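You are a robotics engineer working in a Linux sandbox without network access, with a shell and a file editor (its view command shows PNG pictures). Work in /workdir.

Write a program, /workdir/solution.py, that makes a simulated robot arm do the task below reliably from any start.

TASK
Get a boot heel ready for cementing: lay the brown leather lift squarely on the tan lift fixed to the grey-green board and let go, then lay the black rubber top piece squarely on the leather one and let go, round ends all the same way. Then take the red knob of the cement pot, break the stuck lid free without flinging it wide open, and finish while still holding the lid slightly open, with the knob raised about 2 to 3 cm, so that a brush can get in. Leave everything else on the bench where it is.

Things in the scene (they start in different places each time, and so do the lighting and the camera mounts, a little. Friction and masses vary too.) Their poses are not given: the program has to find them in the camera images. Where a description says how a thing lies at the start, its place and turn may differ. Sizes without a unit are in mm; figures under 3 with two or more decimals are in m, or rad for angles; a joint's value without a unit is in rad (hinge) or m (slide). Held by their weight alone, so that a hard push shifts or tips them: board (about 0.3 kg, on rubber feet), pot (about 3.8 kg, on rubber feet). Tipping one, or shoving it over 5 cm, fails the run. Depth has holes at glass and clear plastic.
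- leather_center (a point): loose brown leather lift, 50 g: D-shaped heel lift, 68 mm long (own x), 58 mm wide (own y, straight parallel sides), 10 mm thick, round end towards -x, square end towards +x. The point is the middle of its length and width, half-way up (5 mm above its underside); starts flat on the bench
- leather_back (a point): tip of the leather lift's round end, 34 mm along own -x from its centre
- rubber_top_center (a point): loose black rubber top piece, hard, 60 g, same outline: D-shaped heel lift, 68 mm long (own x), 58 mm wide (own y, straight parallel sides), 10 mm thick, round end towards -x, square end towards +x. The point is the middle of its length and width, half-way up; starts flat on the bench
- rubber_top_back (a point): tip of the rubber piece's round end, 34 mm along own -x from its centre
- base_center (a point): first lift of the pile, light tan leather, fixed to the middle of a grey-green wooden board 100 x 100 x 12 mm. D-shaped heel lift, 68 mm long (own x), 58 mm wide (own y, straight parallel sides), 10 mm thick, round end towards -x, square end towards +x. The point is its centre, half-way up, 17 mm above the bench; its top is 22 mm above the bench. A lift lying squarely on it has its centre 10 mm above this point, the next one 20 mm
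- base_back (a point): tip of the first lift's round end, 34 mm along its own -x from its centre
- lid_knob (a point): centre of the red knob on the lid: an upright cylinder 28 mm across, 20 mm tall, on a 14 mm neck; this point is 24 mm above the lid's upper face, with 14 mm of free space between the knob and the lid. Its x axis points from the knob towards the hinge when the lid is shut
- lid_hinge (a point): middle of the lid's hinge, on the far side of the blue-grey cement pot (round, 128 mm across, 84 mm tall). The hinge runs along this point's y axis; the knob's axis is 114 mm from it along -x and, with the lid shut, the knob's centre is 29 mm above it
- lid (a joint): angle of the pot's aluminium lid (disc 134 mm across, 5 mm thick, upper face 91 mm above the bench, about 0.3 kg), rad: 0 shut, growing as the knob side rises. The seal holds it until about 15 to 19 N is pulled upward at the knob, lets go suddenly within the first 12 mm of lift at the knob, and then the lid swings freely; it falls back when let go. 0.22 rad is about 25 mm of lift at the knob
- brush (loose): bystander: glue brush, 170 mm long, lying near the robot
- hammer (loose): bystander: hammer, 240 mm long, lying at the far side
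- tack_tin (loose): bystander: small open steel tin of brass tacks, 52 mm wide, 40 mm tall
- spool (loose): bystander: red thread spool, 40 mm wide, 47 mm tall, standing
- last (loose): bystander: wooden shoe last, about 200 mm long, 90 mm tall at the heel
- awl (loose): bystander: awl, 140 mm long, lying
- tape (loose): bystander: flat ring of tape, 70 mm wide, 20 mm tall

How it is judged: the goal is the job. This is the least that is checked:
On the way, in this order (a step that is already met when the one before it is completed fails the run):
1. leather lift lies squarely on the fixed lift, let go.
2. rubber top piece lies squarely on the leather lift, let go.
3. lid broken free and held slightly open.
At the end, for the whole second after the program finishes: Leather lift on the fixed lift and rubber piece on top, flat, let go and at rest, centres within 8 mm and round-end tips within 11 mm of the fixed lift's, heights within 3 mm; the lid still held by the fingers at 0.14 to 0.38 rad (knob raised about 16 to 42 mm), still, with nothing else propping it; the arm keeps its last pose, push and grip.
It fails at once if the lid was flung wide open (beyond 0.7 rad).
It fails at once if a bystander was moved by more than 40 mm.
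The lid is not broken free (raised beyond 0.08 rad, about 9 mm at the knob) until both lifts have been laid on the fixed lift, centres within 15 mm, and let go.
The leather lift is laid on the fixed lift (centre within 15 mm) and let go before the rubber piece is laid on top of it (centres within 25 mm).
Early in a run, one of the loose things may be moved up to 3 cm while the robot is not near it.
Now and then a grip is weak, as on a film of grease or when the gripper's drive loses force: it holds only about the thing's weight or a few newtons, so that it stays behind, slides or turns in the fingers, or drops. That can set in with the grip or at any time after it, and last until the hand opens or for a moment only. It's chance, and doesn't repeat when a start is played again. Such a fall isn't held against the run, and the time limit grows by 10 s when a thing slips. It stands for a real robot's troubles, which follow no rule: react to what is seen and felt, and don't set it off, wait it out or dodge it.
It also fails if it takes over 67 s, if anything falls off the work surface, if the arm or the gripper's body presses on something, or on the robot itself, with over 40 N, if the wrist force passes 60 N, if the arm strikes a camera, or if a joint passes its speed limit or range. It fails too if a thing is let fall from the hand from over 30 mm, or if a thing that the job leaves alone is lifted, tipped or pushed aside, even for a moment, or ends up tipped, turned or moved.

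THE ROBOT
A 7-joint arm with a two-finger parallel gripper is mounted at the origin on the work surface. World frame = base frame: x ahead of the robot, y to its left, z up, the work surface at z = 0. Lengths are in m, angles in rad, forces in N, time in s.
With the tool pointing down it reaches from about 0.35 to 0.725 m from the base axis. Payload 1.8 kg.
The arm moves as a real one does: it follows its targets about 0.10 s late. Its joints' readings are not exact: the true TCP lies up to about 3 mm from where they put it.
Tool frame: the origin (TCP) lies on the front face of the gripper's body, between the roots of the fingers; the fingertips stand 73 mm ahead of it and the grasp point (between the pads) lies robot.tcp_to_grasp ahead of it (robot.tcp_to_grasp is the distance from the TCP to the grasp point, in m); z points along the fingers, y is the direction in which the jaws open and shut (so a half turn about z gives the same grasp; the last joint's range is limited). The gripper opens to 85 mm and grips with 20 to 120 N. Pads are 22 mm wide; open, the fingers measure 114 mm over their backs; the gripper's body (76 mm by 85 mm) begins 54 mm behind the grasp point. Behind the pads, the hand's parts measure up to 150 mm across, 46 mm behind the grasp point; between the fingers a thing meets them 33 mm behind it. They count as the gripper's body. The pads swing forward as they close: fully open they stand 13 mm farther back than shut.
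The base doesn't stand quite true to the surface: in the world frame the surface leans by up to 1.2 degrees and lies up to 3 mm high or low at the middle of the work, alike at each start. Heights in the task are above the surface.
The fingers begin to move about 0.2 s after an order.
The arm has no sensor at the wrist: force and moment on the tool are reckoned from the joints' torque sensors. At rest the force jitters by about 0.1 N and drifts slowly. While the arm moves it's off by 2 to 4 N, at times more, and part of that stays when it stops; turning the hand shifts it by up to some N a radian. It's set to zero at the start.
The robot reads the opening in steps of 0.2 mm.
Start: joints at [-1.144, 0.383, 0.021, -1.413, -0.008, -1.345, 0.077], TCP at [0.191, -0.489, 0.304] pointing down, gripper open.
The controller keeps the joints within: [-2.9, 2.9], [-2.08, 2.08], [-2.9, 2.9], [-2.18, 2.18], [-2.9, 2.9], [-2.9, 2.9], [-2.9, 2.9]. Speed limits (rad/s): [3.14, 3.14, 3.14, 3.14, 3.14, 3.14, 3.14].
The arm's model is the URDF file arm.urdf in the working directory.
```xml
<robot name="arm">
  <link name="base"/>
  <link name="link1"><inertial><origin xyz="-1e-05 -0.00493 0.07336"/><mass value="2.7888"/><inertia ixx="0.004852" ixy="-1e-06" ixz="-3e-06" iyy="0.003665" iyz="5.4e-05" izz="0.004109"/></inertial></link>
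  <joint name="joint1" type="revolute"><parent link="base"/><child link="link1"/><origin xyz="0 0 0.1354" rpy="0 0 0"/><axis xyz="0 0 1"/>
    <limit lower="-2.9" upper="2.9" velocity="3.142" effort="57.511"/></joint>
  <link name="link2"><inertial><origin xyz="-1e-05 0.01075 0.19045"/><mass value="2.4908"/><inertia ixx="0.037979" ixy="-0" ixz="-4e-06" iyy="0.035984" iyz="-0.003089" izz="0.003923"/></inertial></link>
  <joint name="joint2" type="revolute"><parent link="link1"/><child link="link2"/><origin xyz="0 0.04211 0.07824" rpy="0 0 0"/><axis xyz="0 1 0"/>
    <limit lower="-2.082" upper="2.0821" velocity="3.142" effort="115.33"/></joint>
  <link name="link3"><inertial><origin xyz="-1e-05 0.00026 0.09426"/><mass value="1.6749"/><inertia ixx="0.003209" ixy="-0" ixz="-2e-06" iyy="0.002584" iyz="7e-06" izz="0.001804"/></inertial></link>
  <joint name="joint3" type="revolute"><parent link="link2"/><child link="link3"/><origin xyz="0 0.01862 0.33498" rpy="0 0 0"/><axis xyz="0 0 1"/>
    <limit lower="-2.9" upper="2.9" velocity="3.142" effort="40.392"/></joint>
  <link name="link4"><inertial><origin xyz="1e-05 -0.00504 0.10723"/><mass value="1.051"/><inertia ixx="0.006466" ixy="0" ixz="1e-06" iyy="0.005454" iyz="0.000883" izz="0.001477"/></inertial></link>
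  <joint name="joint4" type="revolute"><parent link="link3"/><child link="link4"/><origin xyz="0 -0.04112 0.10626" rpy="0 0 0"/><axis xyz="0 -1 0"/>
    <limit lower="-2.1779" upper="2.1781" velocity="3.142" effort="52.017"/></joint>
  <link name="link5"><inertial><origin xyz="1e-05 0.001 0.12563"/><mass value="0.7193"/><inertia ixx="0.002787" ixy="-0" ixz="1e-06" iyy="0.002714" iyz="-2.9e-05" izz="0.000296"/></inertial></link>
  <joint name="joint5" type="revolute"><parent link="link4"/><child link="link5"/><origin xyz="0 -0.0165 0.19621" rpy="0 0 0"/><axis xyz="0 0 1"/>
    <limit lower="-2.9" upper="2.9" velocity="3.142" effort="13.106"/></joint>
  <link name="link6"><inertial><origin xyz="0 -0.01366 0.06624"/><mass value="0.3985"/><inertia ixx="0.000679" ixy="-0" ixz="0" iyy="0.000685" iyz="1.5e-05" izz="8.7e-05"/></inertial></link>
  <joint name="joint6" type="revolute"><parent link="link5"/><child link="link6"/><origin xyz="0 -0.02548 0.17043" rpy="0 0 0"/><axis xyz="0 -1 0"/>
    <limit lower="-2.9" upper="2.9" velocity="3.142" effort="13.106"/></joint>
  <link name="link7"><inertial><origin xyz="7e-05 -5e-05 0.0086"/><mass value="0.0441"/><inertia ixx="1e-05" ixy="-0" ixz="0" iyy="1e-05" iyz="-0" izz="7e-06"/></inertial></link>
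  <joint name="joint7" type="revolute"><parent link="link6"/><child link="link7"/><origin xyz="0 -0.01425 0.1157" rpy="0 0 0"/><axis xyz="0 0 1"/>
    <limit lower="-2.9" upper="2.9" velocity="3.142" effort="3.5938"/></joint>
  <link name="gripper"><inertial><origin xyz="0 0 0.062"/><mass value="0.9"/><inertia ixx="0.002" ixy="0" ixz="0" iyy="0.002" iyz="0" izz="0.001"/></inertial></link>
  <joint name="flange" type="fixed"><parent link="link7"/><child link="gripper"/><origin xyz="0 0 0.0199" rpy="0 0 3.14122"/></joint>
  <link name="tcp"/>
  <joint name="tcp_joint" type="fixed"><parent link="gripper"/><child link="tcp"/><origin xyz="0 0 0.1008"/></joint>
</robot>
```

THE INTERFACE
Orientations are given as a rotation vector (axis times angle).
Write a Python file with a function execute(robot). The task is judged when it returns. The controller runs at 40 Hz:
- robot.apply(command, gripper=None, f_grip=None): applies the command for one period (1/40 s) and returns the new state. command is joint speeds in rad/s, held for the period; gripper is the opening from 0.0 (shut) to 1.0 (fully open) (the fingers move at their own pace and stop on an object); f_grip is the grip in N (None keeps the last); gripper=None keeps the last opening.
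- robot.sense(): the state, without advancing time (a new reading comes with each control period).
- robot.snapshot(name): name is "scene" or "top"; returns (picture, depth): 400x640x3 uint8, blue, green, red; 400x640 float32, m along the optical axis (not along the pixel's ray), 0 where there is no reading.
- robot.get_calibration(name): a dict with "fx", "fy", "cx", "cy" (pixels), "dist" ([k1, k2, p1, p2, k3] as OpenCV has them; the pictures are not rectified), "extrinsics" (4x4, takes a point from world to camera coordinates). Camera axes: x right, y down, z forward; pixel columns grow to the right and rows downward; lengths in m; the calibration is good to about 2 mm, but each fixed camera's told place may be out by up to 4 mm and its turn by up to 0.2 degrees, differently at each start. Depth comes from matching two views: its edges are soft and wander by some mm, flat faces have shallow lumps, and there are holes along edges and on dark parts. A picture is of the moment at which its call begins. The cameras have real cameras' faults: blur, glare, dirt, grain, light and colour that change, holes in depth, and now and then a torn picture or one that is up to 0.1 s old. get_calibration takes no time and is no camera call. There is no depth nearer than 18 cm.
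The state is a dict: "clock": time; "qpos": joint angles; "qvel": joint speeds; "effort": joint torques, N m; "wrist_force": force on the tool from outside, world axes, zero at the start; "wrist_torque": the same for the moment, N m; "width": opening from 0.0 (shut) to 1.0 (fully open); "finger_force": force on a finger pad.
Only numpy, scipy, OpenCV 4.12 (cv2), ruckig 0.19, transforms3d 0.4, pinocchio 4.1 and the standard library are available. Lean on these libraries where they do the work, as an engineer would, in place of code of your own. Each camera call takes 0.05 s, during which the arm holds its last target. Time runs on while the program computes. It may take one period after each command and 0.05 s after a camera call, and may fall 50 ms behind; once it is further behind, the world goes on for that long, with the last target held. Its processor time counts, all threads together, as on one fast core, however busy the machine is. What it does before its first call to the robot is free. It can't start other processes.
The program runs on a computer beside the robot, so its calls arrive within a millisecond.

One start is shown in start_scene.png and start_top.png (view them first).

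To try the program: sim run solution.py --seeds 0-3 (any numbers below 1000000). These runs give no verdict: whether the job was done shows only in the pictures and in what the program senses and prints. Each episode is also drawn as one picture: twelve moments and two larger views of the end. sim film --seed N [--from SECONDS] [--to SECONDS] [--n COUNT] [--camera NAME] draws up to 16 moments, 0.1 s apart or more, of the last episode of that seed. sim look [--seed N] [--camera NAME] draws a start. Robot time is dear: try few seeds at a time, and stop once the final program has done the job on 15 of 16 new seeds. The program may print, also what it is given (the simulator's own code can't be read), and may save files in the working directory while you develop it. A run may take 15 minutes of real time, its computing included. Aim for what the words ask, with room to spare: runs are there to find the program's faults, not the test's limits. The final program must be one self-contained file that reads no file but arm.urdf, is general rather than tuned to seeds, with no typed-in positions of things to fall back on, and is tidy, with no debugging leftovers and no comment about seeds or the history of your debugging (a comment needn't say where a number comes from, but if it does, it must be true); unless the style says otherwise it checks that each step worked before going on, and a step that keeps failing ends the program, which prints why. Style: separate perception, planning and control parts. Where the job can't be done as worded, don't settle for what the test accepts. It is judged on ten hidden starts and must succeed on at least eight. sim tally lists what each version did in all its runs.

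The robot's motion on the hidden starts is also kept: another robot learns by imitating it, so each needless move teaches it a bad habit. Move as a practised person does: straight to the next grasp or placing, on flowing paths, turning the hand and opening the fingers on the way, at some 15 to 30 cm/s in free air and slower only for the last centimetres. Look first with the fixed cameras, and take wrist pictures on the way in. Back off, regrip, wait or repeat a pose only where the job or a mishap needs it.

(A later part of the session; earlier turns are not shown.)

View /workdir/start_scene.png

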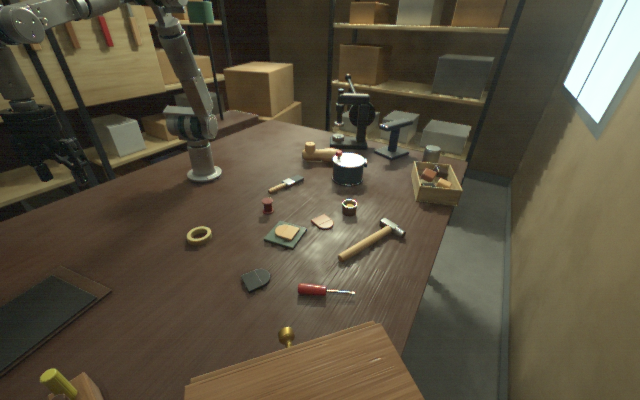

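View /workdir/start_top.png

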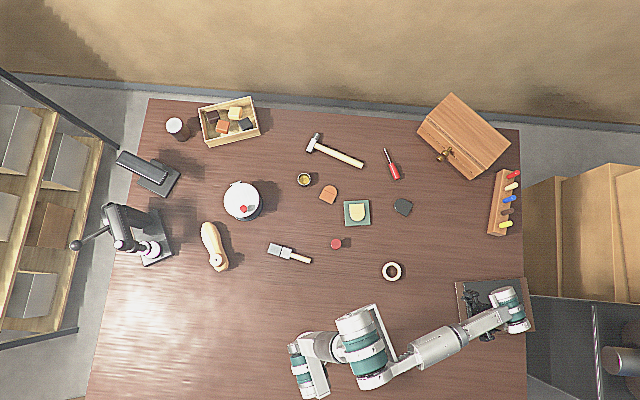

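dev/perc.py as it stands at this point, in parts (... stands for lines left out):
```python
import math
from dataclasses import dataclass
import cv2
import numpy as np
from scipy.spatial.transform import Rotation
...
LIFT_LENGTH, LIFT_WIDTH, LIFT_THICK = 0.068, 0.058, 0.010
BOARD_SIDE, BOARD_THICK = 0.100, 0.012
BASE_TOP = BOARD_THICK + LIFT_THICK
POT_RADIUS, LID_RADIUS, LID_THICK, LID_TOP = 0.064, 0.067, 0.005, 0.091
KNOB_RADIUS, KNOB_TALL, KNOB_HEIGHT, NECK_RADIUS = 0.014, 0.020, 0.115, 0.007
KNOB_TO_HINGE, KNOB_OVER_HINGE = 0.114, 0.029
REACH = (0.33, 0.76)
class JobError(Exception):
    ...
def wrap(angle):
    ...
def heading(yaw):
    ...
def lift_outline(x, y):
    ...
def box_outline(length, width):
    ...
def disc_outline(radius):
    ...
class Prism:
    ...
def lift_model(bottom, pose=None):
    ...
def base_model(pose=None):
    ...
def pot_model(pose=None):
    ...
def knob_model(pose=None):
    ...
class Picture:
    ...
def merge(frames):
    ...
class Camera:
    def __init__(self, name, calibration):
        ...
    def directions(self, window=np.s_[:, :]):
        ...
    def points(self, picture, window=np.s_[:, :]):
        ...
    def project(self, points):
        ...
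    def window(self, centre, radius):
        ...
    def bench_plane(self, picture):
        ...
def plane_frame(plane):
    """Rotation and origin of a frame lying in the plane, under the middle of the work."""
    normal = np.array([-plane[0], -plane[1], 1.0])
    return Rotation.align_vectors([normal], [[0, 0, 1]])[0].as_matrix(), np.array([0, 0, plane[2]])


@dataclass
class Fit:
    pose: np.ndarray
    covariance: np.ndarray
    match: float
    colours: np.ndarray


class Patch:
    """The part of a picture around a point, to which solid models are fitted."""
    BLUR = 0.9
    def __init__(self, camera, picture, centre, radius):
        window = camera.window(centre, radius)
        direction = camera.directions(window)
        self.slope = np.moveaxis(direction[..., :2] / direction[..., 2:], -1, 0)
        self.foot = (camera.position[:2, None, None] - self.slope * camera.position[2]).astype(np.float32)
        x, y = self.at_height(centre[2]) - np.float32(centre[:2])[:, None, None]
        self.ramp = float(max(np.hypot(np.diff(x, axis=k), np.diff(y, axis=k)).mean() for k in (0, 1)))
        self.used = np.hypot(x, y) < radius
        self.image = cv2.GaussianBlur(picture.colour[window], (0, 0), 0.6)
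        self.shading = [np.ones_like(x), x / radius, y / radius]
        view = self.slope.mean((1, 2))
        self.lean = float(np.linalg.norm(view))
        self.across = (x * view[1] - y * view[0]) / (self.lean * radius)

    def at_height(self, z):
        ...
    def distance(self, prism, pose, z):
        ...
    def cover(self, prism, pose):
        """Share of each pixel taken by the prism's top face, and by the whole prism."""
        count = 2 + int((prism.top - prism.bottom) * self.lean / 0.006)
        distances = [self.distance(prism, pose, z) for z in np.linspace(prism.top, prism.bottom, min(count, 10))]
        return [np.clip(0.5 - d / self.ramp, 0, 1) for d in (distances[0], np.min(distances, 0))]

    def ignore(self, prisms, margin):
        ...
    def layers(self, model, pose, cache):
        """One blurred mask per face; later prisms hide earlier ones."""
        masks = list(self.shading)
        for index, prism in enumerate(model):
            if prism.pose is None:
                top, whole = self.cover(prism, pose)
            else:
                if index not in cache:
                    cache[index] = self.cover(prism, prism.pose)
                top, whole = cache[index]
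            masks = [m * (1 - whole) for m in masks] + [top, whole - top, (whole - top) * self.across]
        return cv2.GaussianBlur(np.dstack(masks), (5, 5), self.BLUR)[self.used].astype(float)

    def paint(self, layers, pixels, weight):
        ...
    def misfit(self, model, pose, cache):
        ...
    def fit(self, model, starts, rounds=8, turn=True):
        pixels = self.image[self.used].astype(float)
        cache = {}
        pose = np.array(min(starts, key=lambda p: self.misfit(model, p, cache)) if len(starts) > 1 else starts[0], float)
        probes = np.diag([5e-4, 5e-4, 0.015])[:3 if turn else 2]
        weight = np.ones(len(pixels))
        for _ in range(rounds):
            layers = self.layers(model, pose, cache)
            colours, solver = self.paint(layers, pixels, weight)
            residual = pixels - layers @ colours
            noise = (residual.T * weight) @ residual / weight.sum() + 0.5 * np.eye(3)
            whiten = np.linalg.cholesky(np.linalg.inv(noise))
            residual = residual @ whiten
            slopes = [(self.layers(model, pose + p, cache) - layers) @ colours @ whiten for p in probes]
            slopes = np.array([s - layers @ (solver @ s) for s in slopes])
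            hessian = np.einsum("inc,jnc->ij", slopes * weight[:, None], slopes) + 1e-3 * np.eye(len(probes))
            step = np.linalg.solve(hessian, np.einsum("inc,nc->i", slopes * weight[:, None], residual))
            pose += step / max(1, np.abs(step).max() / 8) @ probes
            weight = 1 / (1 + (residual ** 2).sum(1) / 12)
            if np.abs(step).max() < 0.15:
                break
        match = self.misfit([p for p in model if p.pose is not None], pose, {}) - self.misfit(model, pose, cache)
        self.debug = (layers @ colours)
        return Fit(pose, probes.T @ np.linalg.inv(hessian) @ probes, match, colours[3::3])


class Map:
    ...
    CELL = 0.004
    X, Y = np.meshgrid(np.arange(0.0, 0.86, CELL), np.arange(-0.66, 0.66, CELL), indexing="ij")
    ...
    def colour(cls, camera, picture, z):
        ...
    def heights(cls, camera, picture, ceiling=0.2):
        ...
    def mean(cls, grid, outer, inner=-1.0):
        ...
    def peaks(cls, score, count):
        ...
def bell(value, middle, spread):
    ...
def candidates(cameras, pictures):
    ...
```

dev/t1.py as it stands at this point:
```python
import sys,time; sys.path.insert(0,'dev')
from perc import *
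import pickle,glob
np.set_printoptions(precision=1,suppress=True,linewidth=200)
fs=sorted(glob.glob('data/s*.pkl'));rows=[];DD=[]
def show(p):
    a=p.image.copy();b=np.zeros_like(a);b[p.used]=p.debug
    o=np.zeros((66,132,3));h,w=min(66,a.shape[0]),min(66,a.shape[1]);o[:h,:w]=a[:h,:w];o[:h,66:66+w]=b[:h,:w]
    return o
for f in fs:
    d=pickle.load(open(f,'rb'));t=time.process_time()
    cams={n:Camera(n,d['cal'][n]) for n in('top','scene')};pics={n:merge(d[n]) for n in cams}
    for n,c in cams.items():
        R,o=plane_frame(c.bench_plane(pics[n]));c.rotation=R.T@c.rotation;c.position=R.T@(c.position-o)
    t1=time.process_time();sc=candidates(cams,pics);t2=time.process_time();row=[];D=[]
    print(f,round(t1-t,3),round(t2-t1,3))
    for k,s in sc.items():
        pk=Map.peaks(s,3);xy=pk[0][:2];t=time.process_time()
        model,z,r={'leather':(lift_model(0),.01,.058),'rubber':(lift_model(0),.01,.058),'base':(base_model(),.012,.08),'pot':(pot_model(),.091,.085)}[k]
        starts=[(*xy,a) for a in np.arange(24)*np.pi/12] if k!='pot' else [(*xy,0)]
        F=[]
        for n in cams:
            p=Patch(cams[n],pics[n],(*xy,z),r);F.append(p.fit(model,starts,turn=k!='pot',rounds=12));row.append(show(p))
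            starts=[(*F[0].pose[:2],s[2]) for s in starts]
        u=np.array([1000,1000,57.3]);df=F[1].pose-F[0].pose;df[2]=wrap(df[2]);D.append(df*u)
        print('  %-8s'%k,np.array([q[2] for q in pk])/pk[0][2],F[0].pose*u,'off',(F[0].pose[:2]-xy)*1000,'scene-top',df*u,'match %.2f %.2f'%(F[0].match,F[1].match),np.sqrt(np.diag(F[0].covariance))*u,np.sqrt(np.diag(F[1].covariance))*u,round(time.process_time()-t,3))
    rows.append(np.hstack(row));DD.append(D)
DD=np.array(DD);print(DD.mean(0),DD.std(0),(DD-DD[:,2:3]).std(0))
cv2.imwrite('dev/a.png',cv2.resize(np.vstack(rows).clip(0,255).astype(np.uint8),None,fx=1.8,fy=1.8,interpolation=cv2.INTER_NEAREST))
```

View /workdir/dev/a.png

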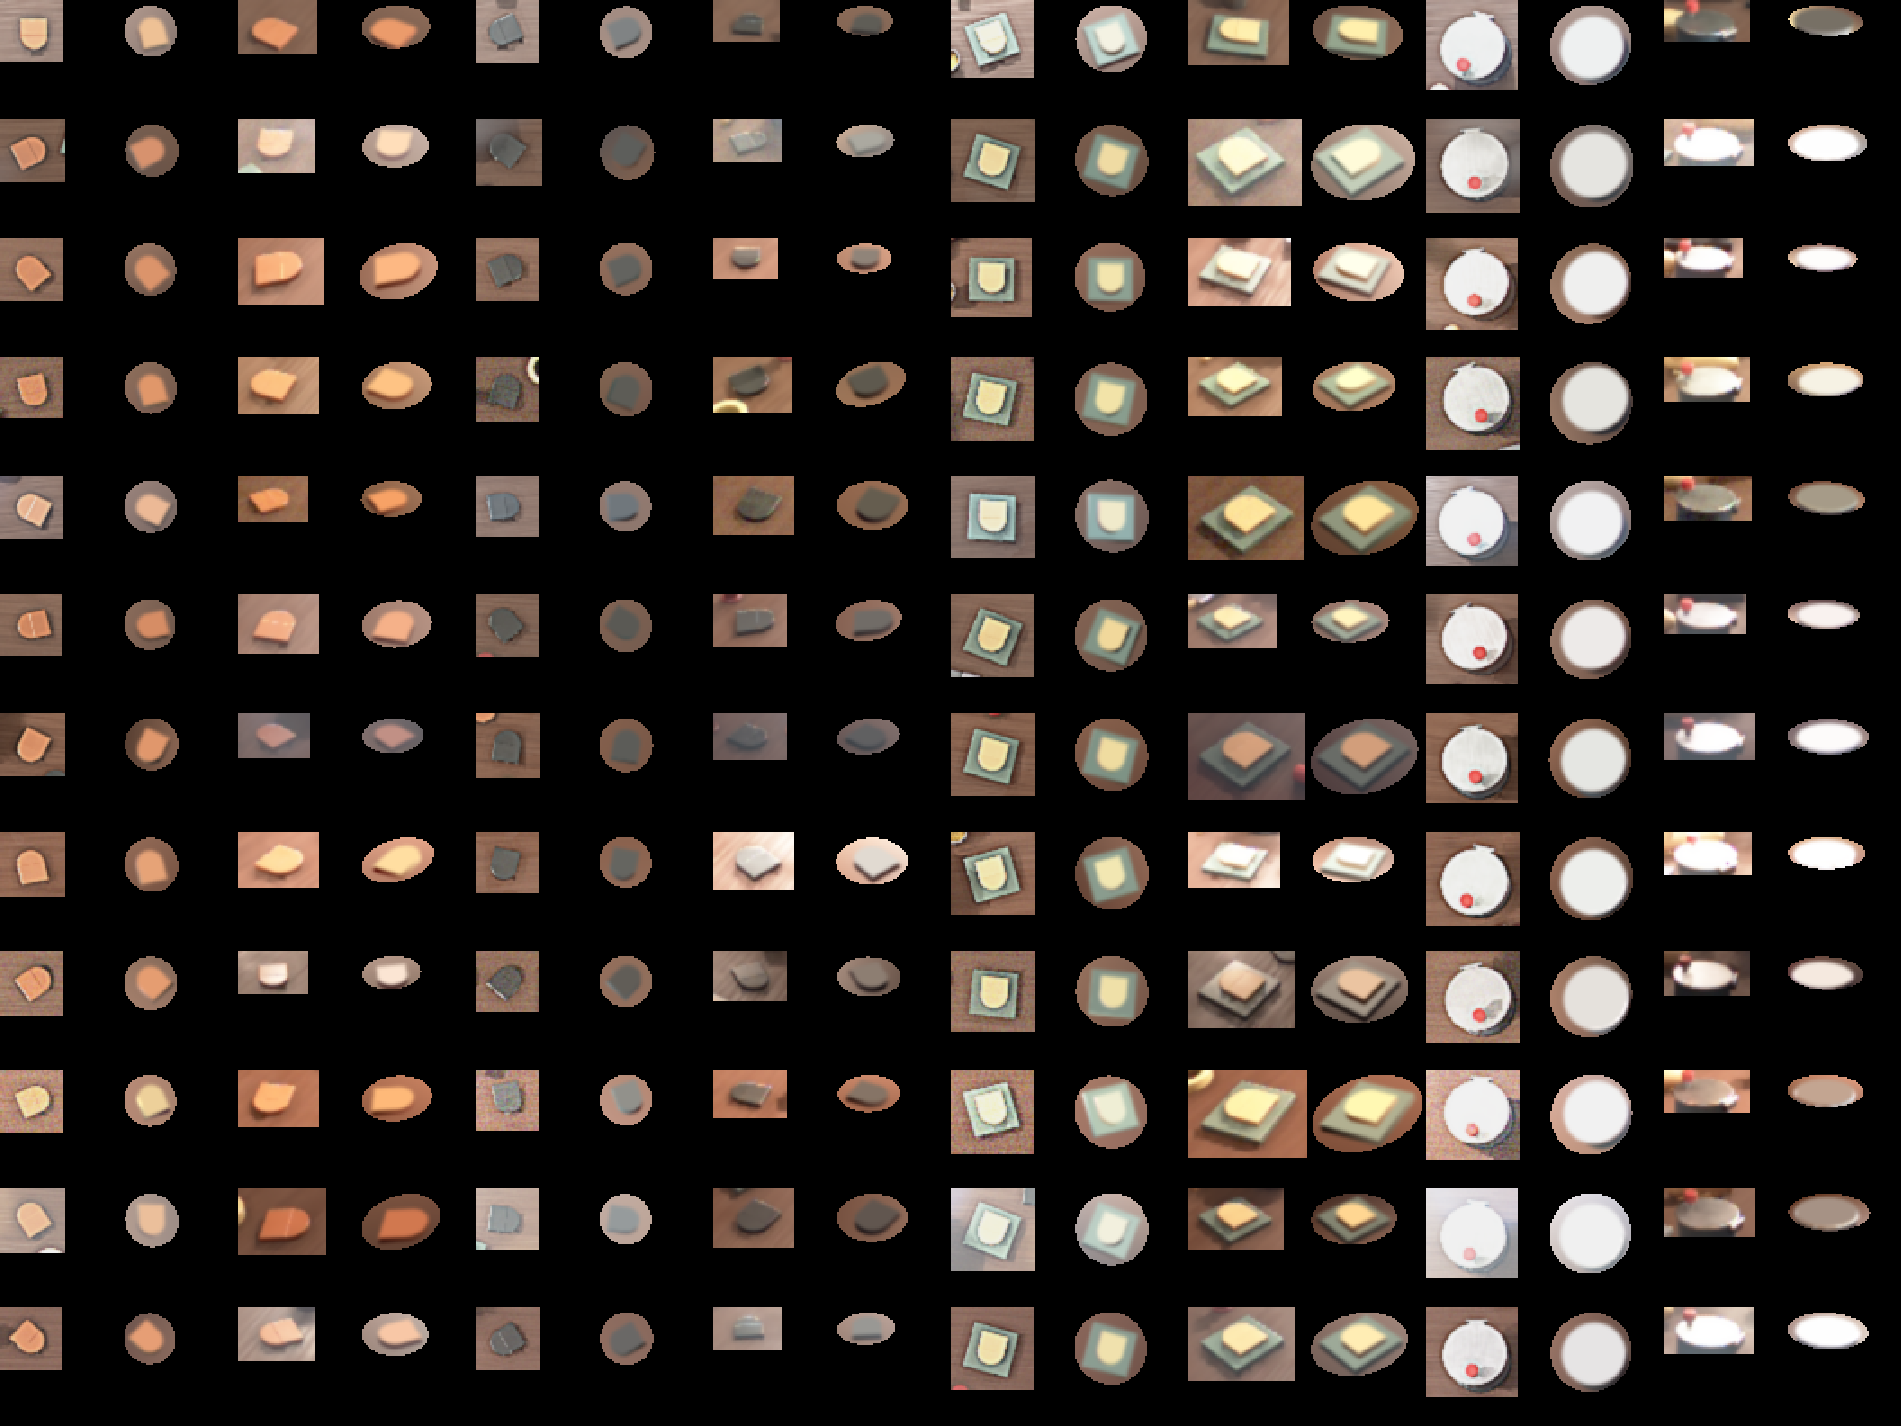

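```bash
cd /workdir; python3 - <<'E'
s=open('dev/perc.py').read()
s=s.replace('''        return [np.clip(0.5 - d / self.ramp, 0, 1) for d in (distances[0], np.min(distances, 0))]
''','''        edge = distances[0] / self.ramp
        top, whole = np.clip(0.5 - edge, 0, 1), np.clip(0.5 - np.min(distances, 0) / self.ramp, 0, 1)
        return top, whole, np.clip(0.5 - edge / 4, 0, 1) - top
''')
s=s.replace("top, whole = self.cover(prism, pose)","top, whole, halo = self.cover(prism, pose)").replace("top, whole = cache[index]","top, whole, halo = cache[index]")
s=s.replace("[top, whole - top, (whole - top) * self.across]","[top, whole - top, (whole - top) * self.across, halo][:4 if HALO else 3]")
s=s.replace("colours[3::3]","colours[3::4]").replace("REACH =","import os\nHALO=int(os.environ.get('HALO',1))\nPRE=float(os.environ.get('PRE',.6))\nBL=float(os.environ.get('BL',.9))\nREACH =").replace("(0, 0), 0.6","(0, 0), PRE").replace("BLUR = 0.9","BLUR = BL")
open('dev/perc.py','w').write(s)
s=open('dev/t1.py').read()
a=s.index("        F=[]");b=s.index("        u=np.array")
s=s[:a]+'''        F=[];P=[Patch(cams[n],pics[n],(*xy,z),r) for n in cams]
        if k=='pot': F=[p.fit(model,starts,turn=False,rounds=12) for p in P]
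        else:
            cen=[p.fit([Prism(disc_outline(.034),model[-1].bottom,model[-1].top)],[(*xy,0)],turn=False,rounds=6).pose[:2] for p in P]
            Y=np.arange(24)*np.pi/12
            st=lambda c,a:(*(c-.0028*heading(a)),a)
            M=np.array([[p.misfit(model,st(c,a),{}) for a in Y] for p,c in zip(P,cen)]);m=M.sum(0)
            mins=sorted([i for i in range(24) if m[i]<=m[i-1] and m[i]<=m[(i+1)%24]],key=lambda i:m[i])[:4]
            FF=[[p.fit(model,[st(c,Y[i])]) for p,c in zip(P,cen)] for i in mins]
            b=np.argmax([a.match+b.match for a,b in FF]);print('      ',b,np.array([[a.match for a in F] for F in FF]).T.tolist().__repr__()[:0],*np.array([[a.match for a in F] for F in FF]).T,m[mins]-m.min())
            F=[p.fit(model,[f.pose]) for p,f in zip(P,FF[b])]
        row+=[show(p) for p in P]
'''+s[b:]
open('dev/t1.py','w').write(s)
E
python3 dev/t1.py; for h in 0 1; do for p in "0.6 0.9" "1.0 1.2" "0.3 0.7"; do set -- $p; echo $h $p; HALO=$h PRE=$1 BL=$2 python3 dev/t1.py | tail -4; done; done
```

```text
data/s00_944.pkl 0.11 0.063
       0  [4.6 2.2 2.1 1.8] [5.6 3.3 2.8 2.9] [0.  2.9 3.1 3.4]
  leather  [1.  0.7 0.4] [ 565.4 -124.8   -2.6] off [-6.6 -4.8] scene-top [  6.1 -10.8   3. ] match 4.64 5.65 [0.1 0.1 0.2] [0.1 0.1 0.2] 0.06
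       0  [4.  2.4 2.2 2.4] [4.5 2.9 2.9 2.5] [0.  2.  2.5 2.5]
  rubber   [1.  0.6 0.4] [519.1  90.7 292. ] off [3.1 6.7] scene-top [  5.5 -11.4  -2.9] match 4.04 4.48 [0.1 0.1 0.3] [0.2 0.2 0.4] 0.057
       0  [4.7 3.8 3.7 3.5] [6.9 5.1 4.7 4.6] [0.  1.8 2.2 2.2]
  base     [1.  0.2 0.1] [693.5  -3.3  18.3] off [-2.5  0.7] scene-top [  7.2 -10.3  -0.1] match 4.71 6.94 [0.1 0.1 0.1] [0.  0.1 0.1] 0.087
  pot      [1.  0.9 0.4] [533.7 296.9   0. ] off [-6.3 -3.1] scene-top [ 5.7 -6.5  0. ] match 3.34 2.93 [0.1 0.1 0. ] [0.3 0.4 0. ] 0.028
data/s01_943.pkl 0.044 0.064
       0  [4.4 1.8 2.  1.6] [3.2 1.9 1.7 1.8] [0.  2.6 2.6 2.7]
  leather  [1.  0.2 0.2] [566.1 -89.5 115.7] off [-1.9  6.5] scene-top [-3.2 -4.8 -2.2] match 4.45 3.18 [0.1 0.1 0.2] [0.1 0.1 0.4] 0.066
       0  [2.8 2.  1.9 2. ] [2.5 2.2 1.9 1.8] [0.  0.7 0.9 1. ]
  rubber   [1.  0.7 0.7] [433.2  11.6 234.5] off [9.2 7.6] scene-top [-4.6 -4.3  0.6] match 2.85 2.54 [0.2 0.1 0.3] [0.3 0.3 0.7] 0.058
       0  [6.9 4.4 4.4 4.6] [4.7 3.6 3.6 3.6] [0.  2.3 2.4 2.6]
  base     [1.  0.2 0.1] [ 592.9 -219.1  340.6] off [-3.1  0.9] scene-top [-5.  -2.6 -0. ] match 6.87 4.75 [0.1 0.  0.1] [0.  0.1 0.1] 0.11
  pot      [1.  0.9 0.2] [462.5 160.    0. ] off [ 2.5 -4. ] scene-top [-4.2  1.4  0. ] match 3.35 2.18 [0.1 0.1 0. ] [0.2 0.2 0. ] 0.017
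data/s02_2038.pkl 0.032 0.065
       0  [4.  2.1 1.9 1.7] [4.7 3.2 3.2 2.6] [0.  3.2 3.4 4.2]
  leather  [1.  0.3 0.2] [ 520.4 -296.   223.6] off [-3.6  0. ] scene-top [-2.8  3.9  1.2] match 4.05 4.67 [0.1 0.1 0.3] [0.1 0.1 0.2] 0.07
       0  [3.9 2.3 1.8 1.9] [4.8 3.3 3.  2.9] [0.  2.4 3.1 3.1]
  rubber   [1.  0.5 0.4] [475.9  77.4 117.5] off [-0.1  1.4] scene-top [-1.4  3.6  0.7] match 3.90 4.77 [0.1 0.1 0.3] [0.2 0.2 0.6] 0.061
       0  [5.6 4.2 4.4 4.1] [4.3 3.4 3.5 3.3] [0.  1.6 2.  2.3]
  base     [1.  0.2 0.1] [670.5 -45.    3.5] off [-5.5 -1. ] scene-top [-3.   4.2  0.1] match 5.60 4.32 [0.1 0.1 0.1] [0.1 0.1 0.1] 0.107
  pot      [1.  0.9 0.9] [501.  375.6   0. ] off [ 1.  -8.4] scene-top [2.5 9.4 0. ] match 3.11 2.23 [0.1 0.1 0. ] [0.4 0.6 0. ] 0.022
data/s03_2037.pkl 0.031 0.066
       0  [3.4 1.9 1.5 1.7] [5.1 3.2 3.3 2.8] [0.  2.3 2.8 2.8]
  leather  [1.  0.3 0.2] [ 560.5 -162.2    7.4] off [-7.5 -2.2] scene-top [-4.7 -0.6  1.2] match 3.38 5.11 [0.1 0.1 0.3] [0.1 0.1 0.3] 0.058
       0  [2.  1.5 1.4 1.5] [3.2 2.6 2.5 2.3] [0.  1.  1.1 1.3]
  rubber   [1.  0.6 0.5] [ 357.  -245.3  154.3] off [-3.   2.7] scene-top [-4.3 -1.5 -1.6] match 1.98 3.17 [0.2 0.2 0.6] [0.2 0.2 0.6] 0.074
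       0  [4.8 3.6 3.8 3.6] [5.9 4.6 4.7 4.6] [0.  1.3 1.8 2.4]
  base     [1.  0.2 0.2] [491.8 -27.8 343.5] off [-0.2  4.2] scene-top [-5.4  1.3 -0.6] match 4.84 5.87 [0.1 0.1 0.1] [0.1 0.1 0.1] 0.093
  pot      [1.  0.9 0.2] [483.5 211.1   0. ] off [ 7.5 -8.9] scene-top [3.7 8.5 0. ] match 2.42 2.33 [0.1 0.1 0. ] [0.4 0.4 0. ] 0.026
data/s04_2040.pkl 0.034 0.064
       0  [3.3 1.6 1.8 1.7] [4.6 2.9 2.8 2.6] [0.  2.9 2.9 2.9]
  leather  [1.  0.6 0.3] [528.  -12.7 237.9] off [-4.  -0.7] scene-top [ 2.3 -3.6  0.5] match 3.31 4.59 [0.1 0.1 0.3] [0.1 0.1 0.3] 0.057
       0  [4.5 2.6 2.5 2.2] [4.  2.6 2.4 2.3] [0.  2.4 2.8 3. ]
  rubber   [1.  0.5 0.5] [ 637.3 -134.6   90.7] off [1.3 5.4] scene-top [ 3.5 -3.1  1.6] match 4.50 4.03 [0.1 0.1 0.2] [0.1 0.1 0.4] 0.056
       0  [6.2 4.7 4.9 4.4] [5.9 4.3 4.3 4.4] [0.  1.7 1.9 2.2]
  base     [1.  0.2 0.1] [ 489.5 -277.5  351.1] off [-2.5  2.5] scene-top [ 2.4 -2.8  1. ] match 6.16 5.95 [0.1 0.1 0.1] [0.1 0.1 0.1] 0.109
  pot      [1.  0.9 0.3] [543.5 252.6   0. ] off [-4.5  0.6] scene-top [7.4 0.5 0. ] match 3.73 2.03 [0.1 0.1 0. ] [0.3 0.5 0. ] 0.02
data/s05_2039.pkl 0.031 0.063
       0  [3.8 1.9 1.8 1.9] [4.7 2.9 2.7 2.6] [0.  3.5 3.6 3.7]
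  leather  [1.  0.4 0.4] [ 578.9 -137.   286.3] off [-1.1 -5. ] scene-top [ 1.8 -0.1  1. ] match 3.80 4.68 [0.1 0.1 0.2] [0.1 0.1 0.2] 0.057
       0  [3.7 2.2 1.9 1.8] [4.5 2.8 2.8 2.6] [0.  2.7 3.  3.3]
  rubber   [1.  0.7 0.5] [ 449.3 -130.2  225.2] off [5.3 5.8] scene-top [ 2.3 -1.3 -5.1] match 3.74 4.47 [0.1 0.1 0.2] [0.1 0.1 0.4] 0.065
       0  [7.5 5.2 5.1 4.7] [6.  4.5 4.8 4.6] [0.  3.6 3.7 4. ]
  base     [1.  0.2 0.1] [463.9  69.7 342.7] off [-4.1 -2.3] scene-top [ 0.8 -0.3  1.4] match 7.45 6.00 [0.  0.  0.1] [0.1 0.1 0.2] 0.096
  pot      [1.  0.9 0.7] [494.9 335.8   0. ] off [ 2.9 -4.2] scene-top [0.9 7.1 0. ] match 3.59 1.86 [0.1 0.1 0. ] [0.3 0.3 0. ] 0.014
data/s06_4179.pkl 0.03 0.063
       0  [3.8 1.8 1.9 1.7] [4.1 2.4 2.2 2.1] [0.  2.7 3.  3.3]
  leather  [1.  0.5 0.3] [534.7  -7.2 340. ] off [-5.3  0.8] scene-top [ 2.5  0.1 -0.4] match 3.78 4.09 [0.1 0.1 0.2] [0.1 0.1 0.3] 0.054
       0  [4.  2.1 2.  2.2] [3.4 2.5 2.3 2.2] [0.  1.5 1.8 1.8]
  rubber   [1.  0.5 0.4] [453.7 -64.3 174.3] off [-2.3 -0.3] scene-top [ 3.3 -2.3 -1.4] match 3.97 3.40 [0.1 0.1 0.2] [0.2 0.2 0.4] 0.061
       0  [7.  4.9 5.  4.6] [7.1 4.3 4.4 4.5] [0.  3.4 4.  4.3]
  base     [1.  0.2 0.1] [ 535.3 -254.8  349. ] off [-4.7  1.2] scene-top [1.3 0.4 0. ] match 7.01 7.12 [0.1 0.  0.1] [0.  0.  0.1] 0.106
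  pot      [1.  0.8 0.2] [548.4 180.7   0. ] off [-3.6 -7.3] scene-top [7.6 3.7 0. ] match 3.60 2.45 [0.1 0.1 0. ] [0.3 0.3 0. ] 0.03
data/s07_4183.pkl 0.029 0.062
       0  [4.1 2.1 1.7 1.6] [5.3 3.1 2.7 3. ] [0.  2.4 3.2 3.2]
  leather  [1.  0.5 0.2] [ 373.  -265.3  186.2] off [-3.   2.7] scene-top [ 8.9 -1.7  0.2] match 4.10 5.31 [0.1 0.1 0.2] [0.1 0.1 0.2] 0.062
       0  [4.  2.  2.1 1.9] [4.4 3.5 2.4 2.7] [0.  2.4 3.  3. ]
  rubber   [1.  0.5 0.5] [ 619.3 -130.8  343.1] off [-4.7  5.2] scene-top [ 5.8 -2.5 -1.6] match 4.05 4.44 [0.1 0.1 0.3] [0.1 0.1 0.2] 0.055
       0  [5.4 4.3 4.6 4.2] [5.1 4.4 4.4 4.2] [0.  1.3 2.  2. ]
  base     [1.  0.2 0.2] [500.9  10.7  11.8] off [-3.1  2.7] scene-top [ 7.  -5.   0.3] match 5.40 5.14 [0.1 0.1 0.1] [0.1 0.1 0.2] 0.095
  pot      [1.  0.8 0.5] [457.2 196.4   0. ] off [-6.8 -3.6] scene-top [3.  1.9 0. ] match 3.30 2.59 [0.1 0.1 0. ] [0.2 0.3 0. ] 0.027
data/s08_4177.pkl 0.027 0.062
       0  [3.  1.5 1.5 1.7] [3.9 2.3 2.3 2.1] [0.  2.1 2.2 2.4]
  leather  [1.  0.3 0.2] [451.1 -19.1 127.2] off [ 3.1 -7.1] scene-top [ 4.1 -0.6 -0. ] match 3.00 3.93 [0.1 0.1 0.2] [0.1 0.1 0.6] 0.06
       0  [2.6 1.8 1.6 1.6] [2.7 2.  1.9 1.8] [0.  1.3 1.5 1.6]
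  rubber   [1.  0.5 0.5] [610.4 -29.2 138.5] off [ 2.4 -1.2] scene-top [-0.   2.5  2.3] match 2.67 2.74 [0.2 0.2 0.6] [0.2 0.2 0.9] 0.058
       0  [4.8 3.7 3.5 3.7] [4.  3.  2.9 2.9] [0.  1.8 2.2 2.2]
  base     [1.  0.2 0.1] [ 586.9 -157.5   -4.8] off [-5.1 -1.5] scene-top [1.5 0.9 0.6] match 4.81 4.02 [0.1 0.1 0.1] [0.1 0.1 0.2] 0.107
  pot      [1.  0.8 0.2] [532.4 256.9   0. ] off [ -3.6 -11.1] scene-top [-0.   3.8  0. ] match 2.45 1.91 [0.1 0.1 0. ] [0.4 0.5 0. ] 0.032
data/s08_4186.pkl 0.026 0.063
       0  [2.6 1.4 1.4 1.1] [4.  2.4 2.3 2.5] [0.  1.9 2.  2.2]
  leather  [1.  0.6 0.5] [ 528.  -154.2  110.4] off [ 0.  -6.2] scene-top [-6.7  0.3  0.1] match 2.57 4.05 [0.1 0.1 0.3] [0.1 0.1 0.4] 0.061
       0  [2.  1.6 1.4 1.5] [4.3 3.2 3.  2.8] [0.  0.9 1.3 1.6]
  rubber   [1.  0.5 0.5] [564.3  -5.3  12.3] off [ 4.3 -1.3] scene-top [-8.6  1.3 -7.8] match 1.99 4.30 [0.2 0.2 0.8] [0.1 0.1 0.5] 0.065
       0  [3.7 3.2 3.2 3. ] [6.4 4.5 4.7 4.5] [0.  1.2 1.5 1.7]
  base     [1.  0.2 0.1] [ 461.7 -295.3   10.8] off [5.7 0.7] scene-top [-8.   1.5  0.9] match 3.74 6.38 [0.1 0.1 0.1] [0.1 0.  0.1] 0.11
  pot      [1.  0.9 0.2] [507.8 243.3   0. ] off [ 3.8 -8.7] scene-top [-2.3  5.8  0. ] match 2.58 1.25 [0.1 0.1 0. ] [0.3 0.3 0. ] 0.026
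data/s10_6320.pkl 0.031 0.063
       0  [3.9 1.9 1.9 1.7] [5.6 3.1 2.8 2.4] [0.  3.6 3.8 4.4]
  leather  [1.  0.4 0.1] [ 453.7 -297.5  214.2] off [5.7 2.5] scene-top [ 3.4 -3.2  0.6] match 3.89 5.61 [0.1 0.1 0.3] [0.1 0.  0.2] 0.062
       0  [3.2 2.1 1.8] [4.5 2.8 2.3] [0.  1.8 2.5]
  rubber   [1.  0.4 0.4] [ 591.6 -122.9   84.6] off [-0.4  5.1] scene-top [ 3.2 -3.5  1. ] match 3.19 4.49 [0.1 0.1 0.4] [0.1 0.1 0.4] 0.049
       0  [4.4 3.6 3.6 3.6] [6.4 4.9 4.7 4.5] [0.  2.6 2.6 3.1]
  base     [1.  0.2 0.1] [500.6 -22.3 340.9] off [-3.4  1.7] scene-top [ 3.1 -3.   0.3] match 4.37 6.38 [0.1 0.1 0.1] [0.1 0.1 0.2] 0.098
  pot      [1.  0.9 0.4] [474.6 167.4   0. ] off [-5.4 -4.6] scene-top [5.6 5.4 0. ] match 2.54 1.24 [0.1 0.1 0. ] [0.2 0.2 0. ] 0.03
data/s11_6317.pkl 0.027 0.061
       0  [4.5 2.4 2.1 2.1] [3.7 2.8 2.3 2.3] [0.  2.3 3.2 3.2]
  leather  [1.  0.5 0.2] [620.2 -60.6  48.7] off [0.2 3.4] scene-top [ 2.8 -0.1  0.9] match 4.47 3.73 [0.1 0.1 0.2] [0.1 0.1 0.4] 0.06
       0  [3.9 2.1 1.9 2. ] [4.1 2.6 2.7 2.2] [0.  3.  3.3 3.5]
  rubber   [1.  0.6 0.6] [474.6  45.  303.4] off [-5.4  5. ] scene-top [ 2.1  2.1 -1.4] match 3.92 4.08 [0.1 0.1 0.3] [0.2 0.2 0.4] 0.058
       0  [6.3 4.7 4.8 4.4] [6.8 4.8 4.9 4.9] [0.  3.8 4.3 4.4]
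  base     [1.  0.2 0.1] [ 480.4 -174.7  345.5] off [-3.6  1.3] scene-top [3.6 1.7 0.1] match 6.25 6.78 [0.1 0.1 0.1] [0.1 0.1 0.1] 0.093
  pot      [1.  0.9 0.9] [583.8 217.9   0. ] off [-4.2 -6.1] scene-top [3.7 6.6 0. ] match 3.29 2.79 [0.1 0.1 0. ] [0.2 0.3 0. ] 0.022
[[ 1.2 -1.8  0.5]
 [ 0.6 -1.7 -1.3]
 [ 0.5 -1.2  0.3]
 [ 2.8  4.   0. ]] [[4.4 3.4 1.2]
 [4.3 3.8 2.8]
 [4.6 3.7 0.5]
 [3.5 4.1 0. ]] [[1.  1.4 1.3]
 [1.3 1.5 3. ]
 [0.  0.  0. ]
 [3.8 1.8 0.5]]
0 0.6 0.9
 [3.5 3.6 0. ]] [[1.4 1.9 2.1]
 [1.3 1.7 4.2]
 [0.  0.  0. ]
 [3.5 2.9 0.5]]
0 1.0 1.2
 [3.9 2.  0. ]] [[1.6 2.2 3. ]
 [1.6 1.8 4.7]
 [0.  0.  0. ]
 [4.5 3.  0.6]]
0 0.3 0.7
 [3.1 3.6 0. ]] [[1.8 1.6 1.6]
 [1.2 1.7 4.2]
 [0.  0.  0. ]
 [2.8 3.1 0.8]]
1 0.6 0.9
 [3.5 4.1 0. ]] [[1.  1.4 1.3]
 [1.3 1.5 3. ]
 [0.  0.  0. ]
 [3.8 1.8 0.5]]
1 1.0 1.2
 [3.7 3.8 0. ]] [[1.1 1.5 2.2]
 [1.5 1.8 3. ]
 [0.  0.  0. ]
 [5.1 2.9 0.7]]
1 0.3 0.7
 [3.2 3.9 0. ]] [[0.9 1.3 1.3]
 [1.1 1.9 3. ]
 [0.  0.  0. ]
 [3.1 2.4 0.4]]
```

```bash
cd /workdir; cat > dev/rec.py <<'E'
"""Dev only: wraps the robot and records everything."""
import pickle, os, time, numpy as np
class Rec:
    def __init__(s,r): s.r=r; s.log=[]; s.shots=[]; s.tcp_to_grasp=r.tcp_to_grasp; s.cal={}; s.extra={}
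    def apply(s,c,gripper=None,f_grip=None):
        st=s.r.apply(c,gripper=gripper,f_grip=f_grip); s.log.append((np.array(c),gripper,f_grip,st)); return st
    def sense(s): return s.r.sense()
    def snapshot(s,n):
        st=s.r.sense(); f=s.r.snapshot(n); s.shots.append((n,st,f)); return f
    def get_calibration(s,n): s.cal[n]=s.r.get_calibration(n); return s.cal[n]
    def save(s,tag):
        key='%s_%05d'%(tag,int(abs(s.cal['top']['extrinsics'][0,3])*1e7)%100000)
        pickle.dump(dict(log=s.log,shots=s.shots,cal=s.cal,extra=s.extra),open('/workdir/data/%s.pkl'%key,'wb')); print('saved',key)
E
cat > dev/ctl.py <<'E'
import pinocchio as pin, ruckig
DT=1/40; TIP=0.073; FULL_OPENING=0.085
def pad_setback(opening):
    return 0.0572 - math.sqrt(0.0575**2 - (opening/2 - 0.0055)**2)
class Stroke:
    def __init__(self, delta, start, speed=0.28, accel=1.0):
        self.delta=np.array(delta,float); self.start=start
        length=max(np.linalg.norm(self.delta[:3]), abs(self.delta[3])*0.14, 1e-6)
        inp=ruckig.InputParameter(1); inp.current_position=[0]; inp.target_position=[1]
        inp.max_velocity=[speed/length]; inp.max_acceleration=[accel/length]; inp.max_jerk=[8*accel/length]
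        self.traj=ruckig.Trajectory(1); ruckig.Ruckig(1).calculate(inp,self.traj)
        self.duration=self.traj.duration
    @property
    def end(self): return self.start+self.duration
    def at(self,t): return self.delta*self.traj.at_time(min(max(t-self.start,0),self.duration))[0][0]
class Arm:
    def __init__(self,robot,model,R,o):
        self.robot=robot;self.model=model;self.data=model.createData();self.fid=model.getFrameId('tcp');self.R,self.o=R,o
        self.state=robot.sense();self.q=self.state['qpos'].copy();self.t=0;self.strokes=[];self.anchor=self.pose_of(self.q);self.opening=None;self.grip=None;self.trace=[]
    def pose_of(self,q):
        pin.framesForwardKinematics(self.model,self.data,q);M=self.data.oMf[self.fid]
        p=self.R.T@(M.translation+TIP*M.rotation[:,2]-self.o);x=self.R.T@M.rotation[:,0]
        return np.r_[p,math.atan2(x[1],x[0]),-math.asin(x[2])]
    def ik(self,pose,q):
        R=self.R@pin.rpy.rpyToMatrix(np.pi,pose[4],pose[3]);p=self.R@pose[:3]+self.o-TIP*R[:,2]
        q=q.copy()
        for k in range(3):
            J=pin.computeFrameJacobian(self.model,self.data,q,self.fid,pin.LOCAL_WORLD_ALIGNED)
            pin.framesForwardKinematics(self.model,self.data,q);M=self.data.oMf[self.fid]
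            e=np.r_[p-M.translation,pin.log3(R@M.rotation.T)]
            cols=[0,1,3,4,5,6];J=J[:,cols]
            q[cols]+=np.linalg.solve(J.T@J+1e-5*np.eye(6),J.T@e)
        return q
    def target(self,t=None): return self.anchor+sum(s.at(self.t if t is None else t) for s in self.strokes)
    def goal(self): return self.anchor+sum(s.delta for s in self.strokes)
    def add(self,delta,delay=0,**k):
        s=Stroke(delta,self.t+delay,**k);self.strokes.append(s);return s
    def halt(self,pose=None): self.anchor=self.target() if pose is None else pose;self.strokes=[]
    def step(self):
        self.t+=DT;v=np.clip((self.ik(self.target(),self.q)-self.q)/DT,-2.8,2.8);self.q=self.q+v*DT
        self.state=self.robot.apply(v,gripper=self.opening,f_grip=self.grip)
        self.trace.append(np.r_[self.state['clock'],self.target(),self.pose_of(self.state['qpos']),self.state['wrist_force'],self.state['width'],self.state['finger_force']])
    def finish(self,extra=0):
        end=max([s.end for s in self.strokes]+[self.t])+extra
        while self.t<end: self.step()
    def go(self,pose,**k): self.add(np.array(pose)-self.goal(),**k);self.finish()
E
cat > dev/exp1_body.py <<'E'
import sys; sys.path.insert(0,'/workdir/dev')
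from rec import Rec
def locate(P,model,xy):
    cen=[p.fit([Prism(disc_outline(.034),model[-1].bottom,model[-1].top)],[(*xy,0)],turn=False,rounds=6).pose[:2] for p in P]
    Y=np.arange(24)*np.pi/12;st=lambda c,a:(*(c-.0028*heading(a)),a)
    a=Y[np.argmin([sum(p.misfit(model,st(c,a),{}) for p,c in zip(P,cen)) for a in Y])]
    F=[p.fit(model,[st(c,a)]) for p,c in zip(P,cen)];print([f.pose for f in F]);return (F[0].pose+F[1].pose)/2
def execute(robot):
    model=pin.buildModelFromUrdf('arm.urdf');robot=Rec(robot)
    cams={n:Camera(n,robot.get_calibration(n)) for n in('top','scene')};pics={n:merge([robot.snapshot(n) for _ in range(4)]) for n in cams}
    pl=[]
    for n,c in cams.items():
        pl.append(c.bench_plane(pics[n]));R,o=plane_frame(pl[-1]);c.rotation=R.T@c.rotation;c.position=R.T@(c.position-o)
    print(pl);sc=candidates(cams,pics);T={}
    for k,m,z,r in(('leather',lift_model(0),.01,.058),('rubber',lift_model(0),.01,.058),('base',base_model(),.012,.08)):
        xy=Map.peaks(sc[k],1)[0][:2];T[k]=locate([Patch(cams[n],pics[n],(*xy,z),r) for n in cams],m,xy)
    arm=Arm(robot,model,*plane_frame(np.mean(pl,0)));print(arm.anchor,arm.state['clock']);y0=arm.anchor[3]+1.144+.077
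    robot.extra=dict(T=T,pl=pl)
    def shoot():
        for n in('scene','scene','top'):robot.snapshot(n)
    def touch(v):
        f0=arm.state['wrist_force'][2];arm.add([0,0,-.03,0,0],speed=v)
        for i in range(80):
            arm.step()
            if arm.state['wrist_force'][2]-f0>6:break
        arm.halt();z=arm.pose_of(arm.state['qpos'])[2];print('touch',arm.state['clock'],z,arm.target()[2]);arm.finish(.3);return z
    try:
      for i,k in enumerate(('leather','rubber')):
        p=T[k];b=T['base'];turn=wrap(b[2]-p[2]);best=None
        for fl in range(-4,5):
          for tn in(turn,turn-np.sign(turn)*2*np.pi):
            y=p[2]+fl*np.pi;q7=[y0+math.atan2(p[1],p[0])-y,y0+math.atan2(b[1],b[0])-y-tn]
            c=abs(y-arm.goal()[3])+abs(tn)+100*(np.abs(q7).max()>2.7)
            if best is None or c<best[0]:best=(c,y,tn)
        _,y,tn=best;g=p[:2]+.006*heading(p[2]);arm.opening=.08/.085;arm.grip=40
        arm.go([*g,.09,y,0]);shoot();arm.go([*g,-.003,y,0]);arm.finish(.2)
        z=touch(.015 if i==0 else .03)+pad_setback(.08)-pad_setback(.058)+.0015
        arm.opening=0.;arm.go([*g,z,y,0]);arm.finish(.8);shoot()
        arm.go([*g,.08,y,0]);arm.finish(.2);shoot();g=b[:2]+.006*heading(b[2]);y+=tn
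        arm.go([*g,.08,y,0]);arm.finish(.2);shoot();top=z+.022+.01*i
        for h in(.025,.008): arm.go([*g,top+h,y,0]);arm.finish(.25);shoot()
        print('expect',top);arm.go([*g,touch(.015),y,0]);arm.opening=.08/.085;arm.finish(.7);arm.go([*g,.09,y,0]);shoot()
      arm.go([.45,.1,.2,y,0]);shoot()
    finally:
        robot.extra['trace']=np.array(arm.trace);robot.save('e1')
E
cat dev/perc.py dev/ctl.py dev/exp1_body.py > dev/exp1.py; sim run dev/exp1.py --seeds 1; ls pics
```

```text
seed 1: stopped at 27.66 s: the program stopped with an error, or used up its computing time (27.66 s, 0.16 s of it while the program computed)
  peaks (forces smoothed over 0.04 s; joint_speed as a share of its limit): {'wrist_N': 17.61, 'joint_speed': 0.73}
  printed:
    Traceback (most recent call last):
      File "/workdir/dev/exp1.py", line 390, in execute
        robot.extra['trace']=np.array(arm.trace);robot.save('e1')
                                                 ~~~~~~~~~~^^^^^^
      File "/workdir/dev/rec.py", line 13, in save
        pickle.dump(dict(log=s.log,shots=s.shots,cal=s.cal,extra=s.extra),open('/workdir/data/%s.pkl'%key,'wb')); print('saved',key)
        ~~~~~~~~~~~^^^^^^^^^^^^^^^^^^^^^^^^^^^^^^^^^^^^^^^^^^^^^^^^^^^^^^^^^^^^^^^^^^^^^^^^^^^^^^^^^^^^^^^^^^^^^
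    OSError: [Errno 27] File too large
    [array([-0.01198286, -0.00703545,  0.01001609]), array([-0.01152549, -0.00819744,  0.00615004])]
    [array([ 0.56535772, -0.12472354, -0.0427496 ]), array([ 0.57138471, -0.13557604,  0.01587855])]
    [array([0.51895932, 0.09065436, 5.10128223]), array([0.52468739, 0.07896203, 5.04368644])]
    [array([ 0.69348535, -0.00322594,  0.31794179]), array([ 0.70063152, -0.01368149,  0.31674894])]
    [ 0.19035778 -0.49022582  0.22107169 -1.19835079  0.0029336 ] 0.5583
    touch 5.0583 -0.014921054448588154 -0.017725480947161643
    expect 0.01505751260501955
    touch 11.8833 0.01382681738980379 0.009832031657857676
    touch 16.8833 -0.01541262889091632 -0.019162882692912876
    expect 0.024565938162691384
    touch 23.8833 0.023698403462692533 0.019715457215530485
seed 1 drawn, picture: /workdir/pics/film_13_1.png
1 run
film_13_1.png
```

View /workdir/pics/film_13_1.png

```bash
cd /workdir; ls -la data | head -5; df -h . | tail -1
```

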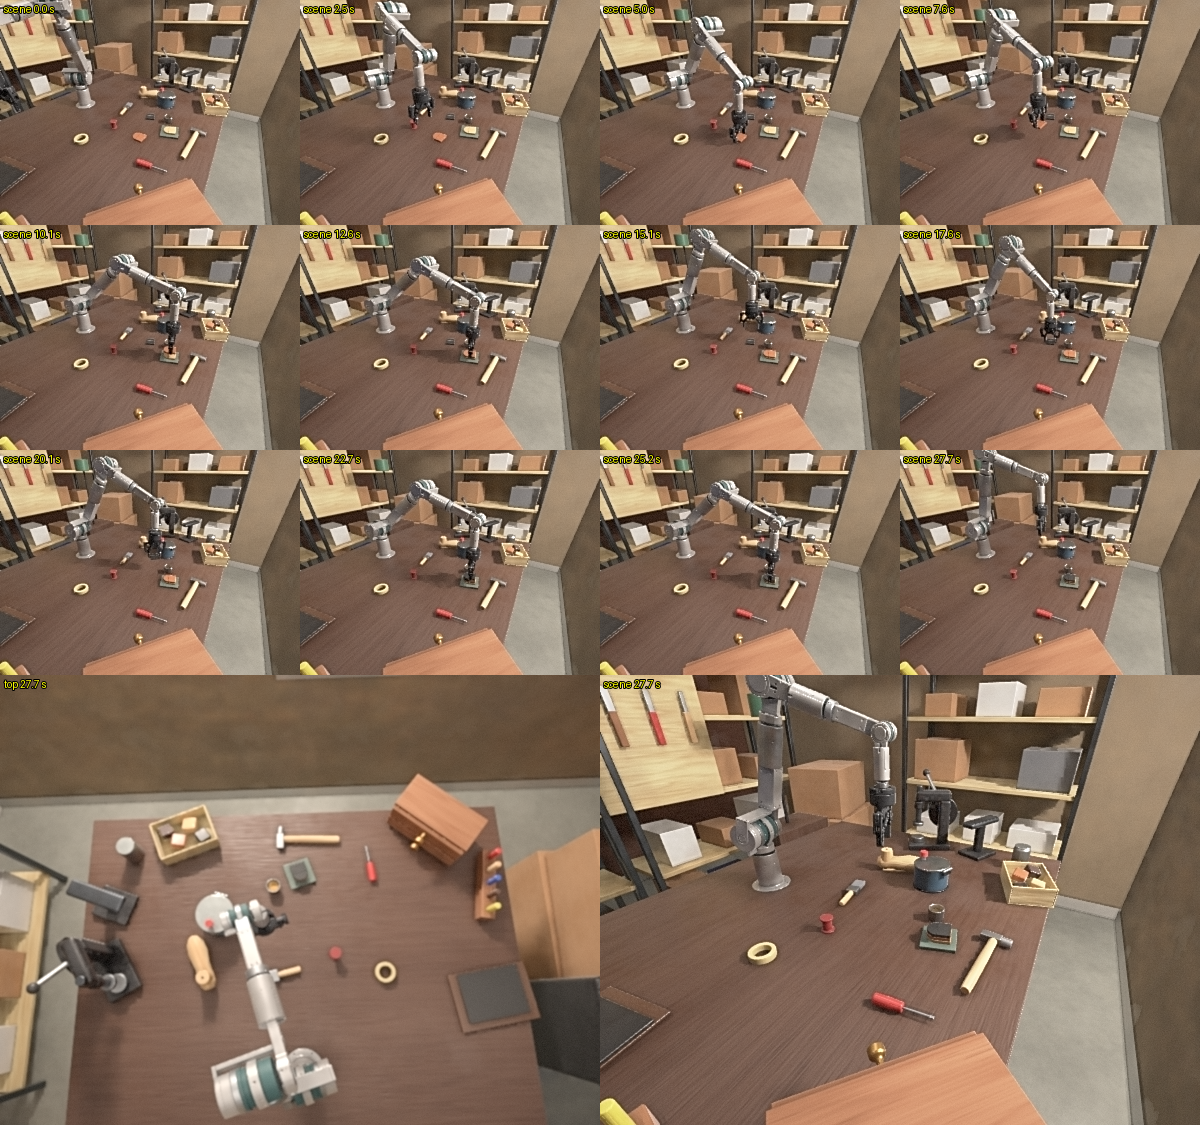

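```text
total 275592
drwxr-xr-x 2 agent agent     4096 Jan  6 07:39 .
drwxr-xr-x 5 agent agent     4096 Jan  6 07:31 ..
-rw-r--r-- 1 agent agent 67108864 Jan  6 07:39 e1_97535.pkl
-rw-r--r-- 1 agent agent 17922277 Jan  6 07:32 s00_944.pkl
/dev/vda        252G  2.3G   79G   3% /
```

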